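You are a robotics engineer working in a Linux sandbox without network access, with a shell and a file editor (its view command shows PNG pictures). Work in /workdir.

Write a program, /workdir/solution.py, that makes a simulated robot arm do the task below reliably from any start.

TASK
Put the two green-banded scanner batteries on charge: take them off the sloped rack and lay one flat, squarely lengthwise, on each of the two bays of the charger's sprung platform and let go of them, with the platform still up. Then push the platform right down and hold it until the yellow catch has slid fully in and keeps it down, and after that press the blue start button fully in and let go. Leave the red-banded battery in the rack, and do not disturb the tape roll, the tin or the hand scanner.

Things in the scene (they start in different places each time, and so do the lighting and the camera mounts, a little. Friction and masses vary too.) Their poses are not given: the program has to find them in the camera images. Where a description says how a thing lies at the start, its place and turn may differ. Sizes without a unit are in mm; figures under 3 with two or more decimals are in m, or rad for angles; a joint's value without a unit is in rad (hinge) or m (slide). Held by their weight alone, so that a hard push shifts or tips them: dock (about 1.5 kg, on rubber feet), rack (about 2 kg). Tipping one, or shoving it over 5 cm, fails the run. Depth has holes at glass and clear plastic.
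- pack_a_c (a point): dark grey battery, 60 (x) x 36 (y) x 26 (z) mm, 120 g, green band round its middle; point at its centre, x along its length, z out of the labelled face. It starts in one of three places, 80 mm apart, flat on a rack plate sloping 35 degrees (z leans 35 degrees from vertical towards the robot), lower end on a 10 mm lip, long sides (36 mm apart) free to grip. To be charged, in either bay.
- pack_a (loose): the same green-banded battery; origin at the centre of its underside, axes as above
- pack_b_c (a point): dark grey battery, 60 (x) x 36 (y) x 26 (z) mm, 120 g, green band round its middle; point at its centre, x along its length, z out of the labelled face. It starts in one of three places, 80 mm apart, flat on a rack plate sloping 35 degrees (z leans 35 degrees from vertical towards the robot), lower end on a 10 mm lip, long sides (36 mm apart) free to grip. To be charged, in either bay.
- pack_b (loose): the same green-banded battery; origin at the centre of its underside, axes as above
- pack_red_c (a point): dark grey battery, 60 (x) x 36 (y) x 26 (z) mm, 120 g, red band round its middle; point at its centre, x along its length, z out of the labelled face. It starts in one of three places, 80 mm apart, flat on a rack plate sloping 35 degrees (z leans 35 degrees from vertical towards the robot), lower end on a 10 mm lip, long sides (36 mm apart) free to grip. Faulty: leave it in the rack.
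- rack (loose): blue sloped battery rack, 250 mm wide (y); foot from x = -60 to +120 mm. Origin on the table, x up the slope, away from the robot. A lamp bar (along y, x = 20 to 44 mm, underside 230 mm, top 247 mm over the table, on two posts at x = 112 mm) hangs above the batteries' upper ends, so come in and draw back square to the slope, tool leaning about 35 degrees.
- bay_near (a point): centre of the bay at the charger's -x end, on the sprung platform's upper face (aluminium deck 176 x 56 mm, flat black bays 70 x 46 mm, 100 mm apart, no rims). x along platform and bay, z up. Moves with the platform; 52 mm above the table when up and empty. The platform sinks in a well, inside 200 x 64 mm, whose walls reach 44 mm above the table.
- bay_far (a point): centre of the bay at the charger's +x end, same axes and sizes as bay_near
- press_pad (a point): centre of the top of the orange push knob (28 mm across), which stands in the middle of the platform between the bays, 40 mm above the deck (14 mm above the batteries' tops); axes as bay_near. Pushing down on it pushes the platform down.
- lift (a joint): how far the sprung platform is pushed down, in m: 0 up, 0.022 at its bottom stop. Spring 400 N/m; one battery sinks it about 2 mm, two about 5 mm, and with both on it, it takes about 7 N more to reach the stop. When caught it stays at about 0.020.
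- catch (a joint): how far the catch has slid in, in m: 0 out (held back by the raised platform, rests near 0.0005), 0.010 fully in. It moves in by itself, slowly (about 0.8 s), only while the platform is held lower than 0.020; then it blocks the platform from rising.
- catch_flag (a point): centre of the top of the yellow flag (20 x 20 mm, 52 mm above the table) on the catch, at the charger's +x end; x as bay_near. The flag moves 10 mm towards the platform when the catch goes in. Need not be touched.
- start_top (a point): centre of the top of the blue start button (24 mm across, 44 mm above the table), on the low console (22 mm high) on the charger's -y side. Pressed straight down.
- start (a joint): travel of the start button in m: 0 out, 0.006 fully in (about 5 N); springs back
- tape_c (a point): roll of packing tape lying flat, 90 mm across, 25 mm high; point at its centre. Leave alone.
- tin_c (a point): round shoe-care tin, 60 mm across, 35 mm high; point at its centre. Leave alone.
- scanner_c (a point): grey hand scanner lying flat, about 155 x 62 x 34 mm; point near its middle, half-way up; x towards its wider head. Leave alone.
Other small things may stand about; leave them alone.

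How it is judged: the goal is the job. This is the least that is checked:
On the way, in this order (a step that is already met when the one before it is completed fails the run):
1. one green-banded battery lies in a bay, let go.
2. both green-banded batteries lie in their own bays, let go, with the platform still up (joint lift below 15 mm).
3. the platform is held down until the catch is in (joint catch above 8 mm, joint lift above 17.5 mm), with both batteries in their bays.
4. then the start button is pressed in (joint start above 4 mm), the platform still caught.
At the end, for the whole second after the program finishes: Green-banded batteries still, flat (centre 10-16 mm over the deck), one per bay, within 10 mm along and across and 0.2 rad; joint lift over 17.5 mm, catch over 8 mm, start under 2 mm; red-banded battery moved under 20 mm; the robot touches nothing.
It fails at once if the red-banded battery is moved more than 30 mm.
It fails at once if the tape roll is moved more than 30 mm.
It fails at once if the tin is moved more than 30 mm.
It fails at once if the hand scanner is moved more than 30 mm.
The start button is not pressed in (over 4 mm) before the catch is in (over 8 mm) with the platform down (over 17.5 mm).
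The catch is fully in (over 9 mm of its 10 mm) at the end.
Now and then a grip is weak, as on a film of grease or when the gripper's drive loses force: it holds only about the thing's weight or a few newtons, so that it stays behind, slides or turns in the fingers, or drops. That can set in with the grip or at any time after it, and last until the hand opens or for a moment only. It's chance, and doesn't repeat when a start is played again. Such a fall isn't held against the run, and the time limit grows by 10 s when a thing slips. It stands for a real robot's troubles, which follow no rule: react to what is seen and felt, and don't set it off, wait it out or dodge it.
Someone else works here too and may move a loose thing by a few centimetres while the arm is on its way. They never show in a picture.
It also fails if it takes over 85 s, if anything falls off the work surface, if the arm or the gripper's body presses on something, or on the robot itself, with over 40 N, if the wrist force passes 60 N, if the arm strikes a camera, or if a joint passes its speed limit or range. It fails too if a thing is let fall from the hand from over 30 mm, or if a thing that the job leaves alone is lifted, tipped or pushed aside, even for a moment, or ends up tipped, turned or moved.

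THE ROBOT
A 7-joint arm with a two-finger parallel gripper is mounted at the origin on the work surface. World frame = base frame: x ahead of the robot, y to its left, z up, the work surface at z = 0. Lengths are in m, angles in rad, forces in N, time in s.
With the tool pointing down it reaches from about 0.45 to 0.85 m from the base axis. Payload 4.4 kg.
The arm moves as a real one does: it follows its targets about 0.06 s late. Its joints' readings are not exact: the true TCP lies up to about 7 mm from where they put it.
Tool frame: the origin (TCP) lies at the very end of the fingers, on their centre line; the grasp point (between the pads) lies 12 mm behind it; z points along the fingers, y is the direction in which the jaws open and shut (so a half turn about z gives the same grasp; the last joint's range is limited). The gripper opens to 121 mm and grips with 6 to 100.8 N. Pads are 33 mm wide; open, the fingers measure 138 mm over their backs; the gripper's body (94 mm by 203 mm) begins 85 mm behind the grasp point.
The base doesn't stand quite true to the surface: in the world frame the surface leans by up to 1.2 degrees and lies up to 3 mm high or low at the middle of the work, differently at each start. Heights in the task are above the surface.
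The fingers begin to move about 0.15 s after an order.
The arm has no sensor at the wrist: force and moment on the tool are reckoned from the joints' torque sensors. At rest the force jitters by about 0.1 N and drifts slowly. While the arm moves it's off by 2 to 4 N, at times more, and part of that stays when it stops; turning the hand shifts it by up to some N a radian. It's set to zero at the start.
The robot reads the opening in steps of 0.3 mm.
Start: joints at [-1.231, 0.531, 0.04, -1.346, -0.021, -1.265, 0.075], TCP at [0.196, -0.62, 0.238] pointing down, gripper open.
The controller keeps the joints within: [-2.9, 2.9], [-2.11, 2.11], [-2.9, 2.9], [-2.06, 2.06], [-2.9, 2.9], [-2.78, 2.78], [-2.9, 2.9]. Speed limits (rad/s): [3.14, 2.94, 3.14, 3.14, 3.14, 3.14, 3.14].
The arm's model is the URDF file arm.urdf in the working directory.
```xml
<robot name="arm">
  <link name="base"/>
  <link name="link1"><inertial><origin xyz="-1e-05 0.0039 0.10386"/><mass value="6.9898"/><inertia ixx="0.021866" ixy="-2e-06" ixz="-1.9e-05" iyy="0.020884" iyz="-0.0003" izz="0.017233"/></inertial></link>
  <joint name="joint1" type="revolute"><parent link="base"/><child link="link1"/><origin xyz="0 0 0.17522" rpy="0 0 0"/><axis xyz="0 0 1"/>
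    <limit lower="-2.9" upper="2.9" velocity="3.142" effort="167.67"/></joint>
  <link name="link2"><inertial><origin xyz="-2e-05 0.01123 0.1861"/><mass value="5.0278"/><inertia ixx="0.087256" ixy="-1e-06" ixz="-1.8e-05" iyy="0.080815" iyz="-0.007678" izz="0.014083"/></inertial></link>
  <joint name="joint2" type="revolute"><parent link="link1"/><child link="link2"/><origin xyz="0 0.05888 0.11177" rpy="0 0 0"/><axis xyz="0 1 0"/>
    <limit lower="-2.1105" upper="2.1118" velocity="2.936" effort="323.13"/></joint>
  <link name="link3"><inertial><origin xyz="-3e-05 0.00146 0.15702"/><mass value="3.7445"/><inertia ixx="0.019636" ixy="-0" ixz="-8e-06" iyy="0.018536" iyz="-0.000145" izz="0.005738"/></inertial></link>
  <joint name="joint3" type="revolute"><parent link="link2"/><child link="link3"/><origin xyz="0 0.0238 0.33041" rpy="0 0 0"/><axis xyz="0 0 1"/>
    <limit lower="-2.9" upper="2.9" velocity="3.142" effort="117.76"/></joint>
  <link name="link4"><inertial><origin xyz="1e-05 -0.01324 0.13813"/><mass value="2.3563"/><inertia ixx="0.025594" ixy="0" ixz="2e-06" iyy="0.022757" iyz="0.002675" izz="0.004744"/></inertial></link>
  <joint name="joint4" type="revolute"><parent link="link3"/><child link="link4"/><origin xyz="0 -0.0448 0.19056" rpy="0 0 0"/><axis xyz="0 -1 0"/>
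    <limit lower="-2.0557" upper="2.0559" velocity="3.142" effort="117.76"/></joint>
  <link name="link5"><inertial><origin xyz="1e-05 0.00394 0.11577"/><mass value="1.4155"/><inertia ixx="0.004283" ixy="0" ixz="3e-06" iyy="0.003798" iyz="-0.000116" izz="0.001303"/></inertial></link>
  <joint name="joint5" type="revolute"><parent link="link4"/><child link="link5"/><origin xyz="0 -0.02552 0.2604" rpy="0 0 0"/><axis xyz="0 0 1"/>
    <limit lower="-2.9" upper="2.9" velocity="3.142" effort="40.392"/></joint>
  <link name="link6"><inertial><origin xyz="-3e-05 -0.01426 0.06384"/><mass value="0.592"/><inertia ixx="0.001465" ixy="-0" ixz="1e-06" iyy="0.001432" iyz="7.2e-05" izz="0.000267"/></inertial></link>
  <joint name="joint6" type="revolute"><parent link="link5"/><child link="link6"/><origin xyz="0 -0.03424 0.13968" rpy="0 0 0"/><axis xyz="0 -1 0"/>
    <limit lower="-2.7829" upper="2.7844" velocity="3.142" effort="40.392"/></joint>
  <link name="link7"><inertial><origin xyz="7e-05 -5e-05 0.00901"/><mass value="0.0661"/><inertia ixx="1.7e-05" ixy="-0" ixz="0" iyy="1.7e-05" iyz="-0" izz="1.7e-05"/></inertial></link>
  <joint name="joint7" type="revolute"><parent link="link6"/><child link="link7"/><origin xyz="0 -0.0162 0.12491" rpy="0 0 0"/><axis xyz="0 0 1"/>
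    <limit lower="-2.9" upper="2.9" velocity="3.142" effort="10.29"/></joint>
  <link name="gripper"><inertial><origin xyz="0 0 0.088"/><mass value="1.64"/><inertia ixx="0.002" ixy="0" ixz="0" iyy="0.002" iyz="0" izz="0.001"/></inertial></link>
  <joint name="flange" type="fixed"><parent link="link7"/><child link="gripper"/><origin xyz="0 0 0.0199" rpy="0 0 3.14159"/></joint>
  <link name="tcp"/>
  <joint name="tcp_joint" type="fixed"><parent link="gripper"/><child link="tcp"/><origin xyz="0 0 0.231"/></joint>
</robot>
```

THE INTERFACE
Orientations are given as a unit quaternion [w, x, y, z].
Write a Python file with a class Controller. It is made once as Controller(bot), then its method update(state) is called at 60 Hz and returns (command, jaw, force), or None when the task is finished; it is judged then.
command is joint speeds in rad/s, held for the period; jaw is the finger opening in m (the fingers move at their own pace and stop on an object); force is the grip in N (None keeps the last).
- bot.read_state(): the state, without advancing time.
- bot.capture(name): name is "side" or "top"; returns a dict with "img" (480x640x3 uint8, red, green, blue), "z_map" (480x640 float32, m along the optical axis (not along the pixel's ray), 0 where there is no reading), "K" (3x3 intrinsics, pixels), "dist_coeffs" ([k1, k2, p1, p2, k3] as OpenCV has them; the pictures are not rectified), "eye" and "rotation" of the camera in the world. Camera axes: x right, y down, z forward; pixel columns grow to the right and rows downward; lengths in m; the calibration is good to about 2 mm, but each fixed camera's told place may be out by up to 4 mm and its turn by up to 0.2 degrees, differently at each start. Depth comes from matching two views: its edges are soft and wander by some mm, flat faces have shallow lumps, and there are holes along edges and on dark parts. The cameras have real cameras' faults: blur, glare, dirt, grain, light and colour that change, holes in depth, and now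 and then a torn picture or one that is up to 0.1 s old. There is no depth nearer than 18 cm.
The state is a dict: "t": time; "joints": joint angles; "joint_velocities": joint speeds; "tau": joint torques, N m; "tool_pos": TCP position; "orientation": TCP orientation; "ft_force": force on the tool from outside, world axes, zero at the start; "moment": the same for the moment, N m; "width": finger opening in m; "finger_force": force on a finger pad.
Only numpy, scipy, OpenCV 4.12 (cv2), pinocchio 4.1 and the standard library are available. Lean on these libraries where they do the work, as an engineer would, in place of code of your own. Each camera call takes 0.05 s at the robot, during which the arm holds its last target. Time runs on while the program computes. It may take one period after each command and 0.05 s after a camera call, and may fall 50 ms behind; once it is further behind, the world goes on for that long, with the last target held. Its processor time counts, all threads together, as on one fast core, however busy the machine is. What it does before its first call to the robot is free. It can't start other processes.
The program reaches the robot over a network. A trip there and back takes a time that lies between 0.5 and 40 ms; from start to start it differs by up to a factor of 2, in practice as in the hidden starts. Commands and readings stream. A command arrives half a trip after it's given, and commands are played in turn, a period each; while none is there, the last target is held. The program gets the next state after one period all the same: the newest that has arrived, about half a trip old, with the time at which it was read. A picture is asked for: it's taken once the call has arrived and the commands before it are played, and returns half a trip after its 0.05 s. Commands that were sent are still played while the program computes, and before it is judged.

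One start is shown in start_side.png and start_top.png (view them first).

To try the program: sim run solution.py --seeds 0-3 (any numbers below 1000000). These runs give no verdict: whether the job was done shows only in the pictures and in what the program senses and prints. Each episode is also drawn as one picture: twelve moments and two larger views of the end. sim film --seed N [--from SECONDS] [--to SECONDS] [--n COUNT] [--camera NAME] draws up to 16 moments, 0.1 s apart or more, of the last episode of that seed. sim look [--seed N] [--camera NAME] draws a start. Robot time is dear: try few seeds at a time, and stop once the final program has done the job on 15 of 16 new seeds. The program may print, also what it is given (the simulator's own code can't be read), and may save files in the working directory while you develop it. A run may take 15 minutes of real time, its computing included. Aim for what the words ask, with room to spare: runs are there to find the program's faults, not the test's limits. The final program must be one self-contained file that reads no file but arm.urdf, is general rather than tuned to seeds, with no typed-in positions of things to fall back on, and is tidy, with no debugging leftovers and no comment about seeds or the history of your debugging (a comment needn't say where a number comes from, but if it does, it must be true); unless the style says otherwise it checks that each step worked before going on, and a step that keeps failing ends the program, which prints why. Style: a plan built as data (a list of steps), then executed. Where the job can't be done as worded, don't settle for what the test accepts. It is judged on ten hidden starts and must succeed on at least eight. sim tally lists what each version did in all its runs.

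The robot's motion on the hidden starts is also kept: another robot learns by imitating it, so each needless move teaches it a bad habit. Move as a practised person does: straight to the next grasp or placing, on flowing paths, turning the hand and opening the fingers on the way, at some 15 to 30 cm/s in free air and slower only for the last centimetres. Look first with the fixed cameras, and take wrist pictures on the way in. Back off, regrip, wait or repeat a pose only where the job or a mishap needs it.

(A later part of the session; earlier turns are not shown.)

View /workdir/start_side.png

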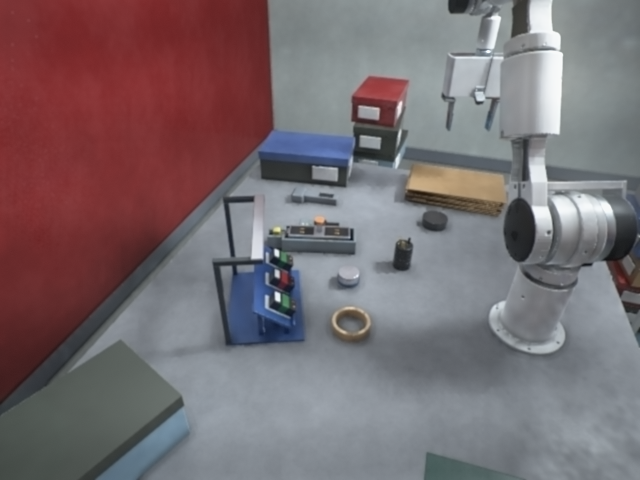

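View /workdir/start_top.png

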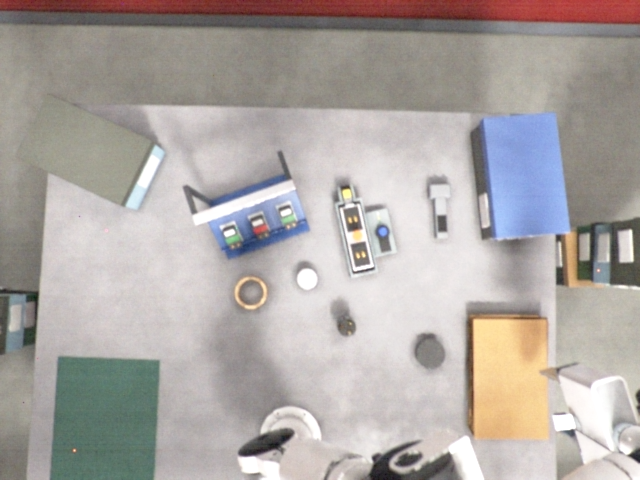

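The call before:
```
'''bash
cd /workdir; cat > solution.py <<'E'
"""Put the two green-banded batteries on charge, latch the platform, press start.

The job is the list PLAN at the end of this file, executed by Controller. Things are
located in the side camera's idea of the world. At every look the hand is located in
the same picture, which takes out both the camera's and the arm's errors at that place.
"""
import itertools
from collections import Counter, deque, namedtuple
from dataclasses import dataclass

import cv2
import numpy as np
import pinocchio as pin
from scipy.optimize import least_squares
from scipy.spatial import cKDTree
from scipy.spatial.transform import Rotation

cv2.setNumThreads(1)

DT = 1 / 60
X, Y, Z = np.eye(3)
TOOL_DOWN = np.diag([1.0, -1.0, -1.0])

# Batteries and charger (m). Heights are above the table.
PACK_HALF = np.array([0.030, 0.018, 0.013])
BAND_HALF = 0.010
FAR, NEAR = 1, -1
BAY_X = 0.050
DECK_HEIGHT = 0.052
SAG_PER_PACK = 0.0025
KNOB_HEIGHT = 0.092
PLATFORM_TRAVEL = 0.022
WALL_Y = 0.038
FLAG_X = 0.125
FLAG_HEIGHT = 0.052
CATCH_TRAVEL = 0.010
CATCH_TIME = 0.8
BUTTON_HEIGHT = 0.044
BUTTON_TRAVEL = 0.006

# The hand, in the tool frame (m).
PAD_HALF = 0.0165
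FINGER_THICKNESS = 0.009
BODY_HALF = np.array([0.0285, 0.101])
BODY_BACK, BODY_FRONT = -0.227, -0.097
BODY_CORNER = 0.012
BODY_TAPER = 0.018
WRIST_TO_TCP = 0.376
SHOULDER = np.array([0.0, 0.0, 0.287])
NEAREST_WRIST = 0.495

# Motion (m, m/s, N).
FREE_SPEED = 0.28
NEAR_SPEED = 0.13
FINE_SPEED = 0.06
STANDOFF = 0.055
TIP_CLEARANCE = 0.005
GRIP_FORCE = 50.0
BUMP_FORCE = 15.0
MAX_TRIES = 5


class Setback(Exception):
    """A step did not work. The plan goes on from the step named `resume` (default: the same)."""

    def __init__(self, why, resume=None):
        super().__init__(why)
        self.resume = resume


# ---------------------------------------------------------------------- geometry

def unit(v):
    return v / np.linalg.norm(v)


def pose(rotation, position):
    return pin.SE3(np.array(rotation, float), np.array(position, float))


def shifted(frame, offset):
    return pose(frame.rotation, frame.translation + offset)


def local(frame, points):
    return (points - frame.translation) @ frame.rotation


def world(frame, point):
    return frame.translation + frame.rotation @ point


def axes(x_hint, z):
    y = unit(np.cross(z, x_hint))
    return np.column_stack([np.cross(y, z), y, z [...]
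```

```text
0 0.81 skew [-1.4 -9.5  5.7] btn [ -3.4 -75.7] flag 124.9 [670.4  42.8  72.2] yaw 10.2 tilt 36.0 roll -3.6 | [  5.8 160.4   8.9] [ 5.6  5.4 -4.1] [(874, 1.01), (634, 0.89)]
0 0.92 skew [-0.7 -9.7  5.5] btn [ -3.  -75.8] flag 124.4 [669.9  42.3  73. ] yaw 10.6 tilt 36.2 roll -3.6 | [  6.8 160.6   6.5] [ 6.6  0.9 -3.2] [(877, 1.0), (681, 0.91)]
1 0.96 skew [-4.7 -3.4 -3.4] btn [ -1.7 -75.6] flag 121.2 [620.4 225.2  78.7] yaw 22.0 tilt 35.5 roll 2.2 | [-0.7 79.9 -0.8] [ 1.2 -1.7 -0.1] [(1112, 1.03), (952, 0.98)]
1 0.90 skew [-5.5 -3.  -3.8] btn [ -1.7 -75.6] flag 122.2 [620.3 224.7  78.5] yaw 22.6 tilt 36.5 roll 0.9 | [ 0.9 80.3 -0.3] [ 0.9 -1.1 -1. ] [(1096, 1.01), (968, 0.99)]
2 0.92 skew [ 0.7  0.7 -4.1] btn [ -2.7 -75.1] flag 120.6 [621.   74.6  79.8] yaw 14.6 tilt 38.2 roll 5.4 | [ 0.6 78.3 -9.9] [-4.5  0.1  2.2] [(854, 0.99), (682, 0.9)]
2 0.90 skew [ 0.1  0.6 -3.9] btn [ -2.7 -75.1] flag 120.9 [621.2  73.3  79.3] yaw 10.8 tilt 37.9 roll 5.4 | [-2.9 80.2 -5.8] [-2.9 -1.5  7.6] [(870, 1.0), (719, 0.97)]
3 0.94 skew [ 1.6  2.5 -4. ] btn [ -2.4 -74.4] flag 123.3 [617.8 206.9  77.8] yaw 13.5 tilt 33.7 roll 1.8 | [ 7.1 79.4 -4.3] [ 2.8 -5.1 -0.2] [(1001, 1.01), (877, 1.01)]
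3 1.03 skew [ 1.3  2.5 -4.1] btn [ -2.3 -74.2] flag 122.2 [618.2 207.1  78.8] yaw 9.4 tilt 34.6 roll 2.6 | [ 0.8 79.8 -2.7] [ 2.8 -2.   2.4] [(891, 0.99), (1016, 1.02)]
4 0.87 skew [0.8 0.5 1.9] btn [ -2.3 -76. ] flag 121.1 [629.4  73.8  79.2] yaw -2.6 tilt 35.8 roll -2.8 | [ -1.8 160.3  13.6] [7.6 2.2 1.3] [(933, 0.99), (787, 0.99)]
4 0.83 skew [0.9 0.2 1.6] btn [ -2.4 -75.9] flag 121.9 [629.1  74.4  78.7] yaw 4.2 tilt 37.7 roll 1.0 | [  7.7 160.8  -7. ] [-0.8  3.3 -3.1] [(976, 1.02), (786, 1.0)]
5 0.91 skew [1.  0.2 1.2] btn [ -3.2 -76.4] flag 122.5 [691.3  92.4  73.7] yaw 9.5 tilt 36.1 roll 1.1 | [ -5.2 159.8  -0.3] [ 5.1 -0.7  1.8] [(930, 0.96), (690, 0.91)]
5 0.84 skew [0.8 0.2 1. ] btn [ -3.2 -76.2] flag 122.2 [690.7  92.   73.3] yaw 10.0 tilt 35.7 roll 0.9 | [ -2.4 160.2  -0.9] [ 3.3 -0.5  2.6] [(928, 0.97), (702, 0.91)]
6 0.91 skew [1.4 4.7 3.1] btn [ -3.4 -75.7] flag 122.8 [547.9 253.4  86.1] yaw 26.2 tilt 35.1 roll 2.0 | [-2.2 80.6 -3.5] [ 2.2 -2.5 -2.2] [(1103, 0.99), (1003, 0.99)]
6 1.04 skew [1.6 4.8 3.2] btn [ -3.5 -75.7] flag 122.6 [546.7 253.2  84.1] yaw 27.9 tilt 35.4 roll 0.5 | [ 2.3 80.8 -2.5] [ 3.1 -1.1 -3.1] [(1094, 0.98), (968, 0.96)]
7 0.95 skew [3.7 3.3 1.7] btn [ -0.4 -75.6] flag 122.7 [655.7  95.5  80.2] yaw 18.9 tilt 34.7 roll 1.7 | [  2.9 159.3  -6.5] [ 1.3  2.9 -0.8] [(939, 0.98), (691, 0.87)]
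7 0.97 skew [3.1 4.1 2.1] btn [ -0.7 -76.3] flag 122.7 [655.6  95.   79.8] yaw 18.2 tilt 34.5 roll 0.8 | [  2.8 159.3  -3.7] [ 1.8  2.7 -1.7] [(848, 0.96), (702, 0.9)]
8 0.79 skew [-1.4 -5.3  1.4] btn [  0.7 -75.6] flag 124.2 [663.5 114.2  74.2] yaw 20.7 tilt 35.0 roll 1.2 | [-0.8 78.9 -1.9] [0.1 2.1 3.7] [(709, 0.91), (792, 0.89)]
8 0.92 skew [-1.6 -5.2  1.3] btn [  0.7 -75.4] flag 124.7 [663.5 114.1  74.9] yaw 20.7 tilt 36.1 roll 3.1 | [-2.1 78.9 -4. ] [-3.   5.7  5.1] [(711, 0.89), (784, 0.86)]
9 0.98 skew [-3.7  2.5 -4.5] btn [ -2.9 -73.2] flag 123.5 [583.  174.4  68.6] yaw 31.7 tilt 32.7 roll 3.2 | [-0.1 80.7 -5.7] [-3.5  0.   0.2] [(922, 0.97), (853, 1.01)]
9 0.90 skew [-6.7  2.2 -4.2] btn [ -6.6 -73.9] flag 123.8 [581.7 174.3  67.6] yaw 30.7 tilt 33.7 roll 1.6 | [ 0.5 80.4 -2.6] [-0.4 -2.7 -0.7] [(951, 1.01), (828, 0.97)]
10 1.03 skew [-2.   3.4 -3.9] btn [ -2.9 -75.5] flag 122.1 [602.   34.4  73.9] yaw 18.0 tilt 39.0 roll -1.1 | [ 1.1 79.5  4.3] [ 4.7  1.4 -1. ] [(765, 0.97), (685, 0.95)]
10 0.97 skew [-1.9  2.8 -3.8] btn [ -3.  -75.5] flag 123.3 [602.7  34.2  74.3] yaw 19.6 tilt 36.8 roll 6.1 | [-2.9 79.2 -5.4] [-1.4  2.1  3.5] [(778, 0.97), (712, 1.01)]
11 0.98 skew [-0.8 -1.6 -1.7] btn [ -6.7 -77.8] flag 122.1 [556.7 242.   72.5] yaw 7.5 tilt 37.7 roll 2.4 | [-4.3 83.9 -5.1] [-88.5   2.5   3.2] [(733, 0.84), (747, 0.84)]
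11 1.08 skew [ 5.2  0.6 -2.1] btn [ -2.7 -76.2] flag 122.9 [556.7 242.3  72.7] yaw 8.2 tilt 38.5 roll 2.0 | [-2.9 79.9 -1. ] [-1.9  2.8  1.9] [(900, 0.93), (956, 0.87)]
12 0.87 skew [2.4 2.7 6.6] btn [ -1.6 -75.5] flag 125.2 [641.5 107.9  81. ] yaw 8.5 tilt 35.6 roll -2.3 | [ 1.7 80.2  0.8] [ 2.  -0.  -1.6] [(721, 0.92), (755, 0.88)]
12 0.81 skew [2.3 2.5 6.4] btn [ -1.5 -75.5] flag 124.0 [641.2 107.4  82.2] yaw 10.1 tilt 36.7 roll 1.6 | [ 0.2 80.9 -5.5] [1.9 0.4 0.3] [(802, 0.94), (680, 0.89)]
13 1.06 skew [-3.9 -3.6 -5.9] btn [ -3.1 -75.1] flag 123.8 [620.1 205.3  75. ] yaw 2.8 tilt 36.4 roll 4.4 | [ 1.9 80.5 -8.2] [-3.1  0.9 -0.2] [(1035, 1.02), (877, 1.01)]
13 1.00 skew [-3.3 -4.8 -6. ] btn [ -1.8 -76. ] flag 125.3 [620.9 205.5  75.6] yaw 1.6 tilt 36.6 roll 4.9 | [-0.5 80.5 -8. ] [-4.   2.8  0.3] [(998, 1.0), (840, 0.96)]
[-0.4 -0.2 -0.4] [2.8 3.9 3.9]
```

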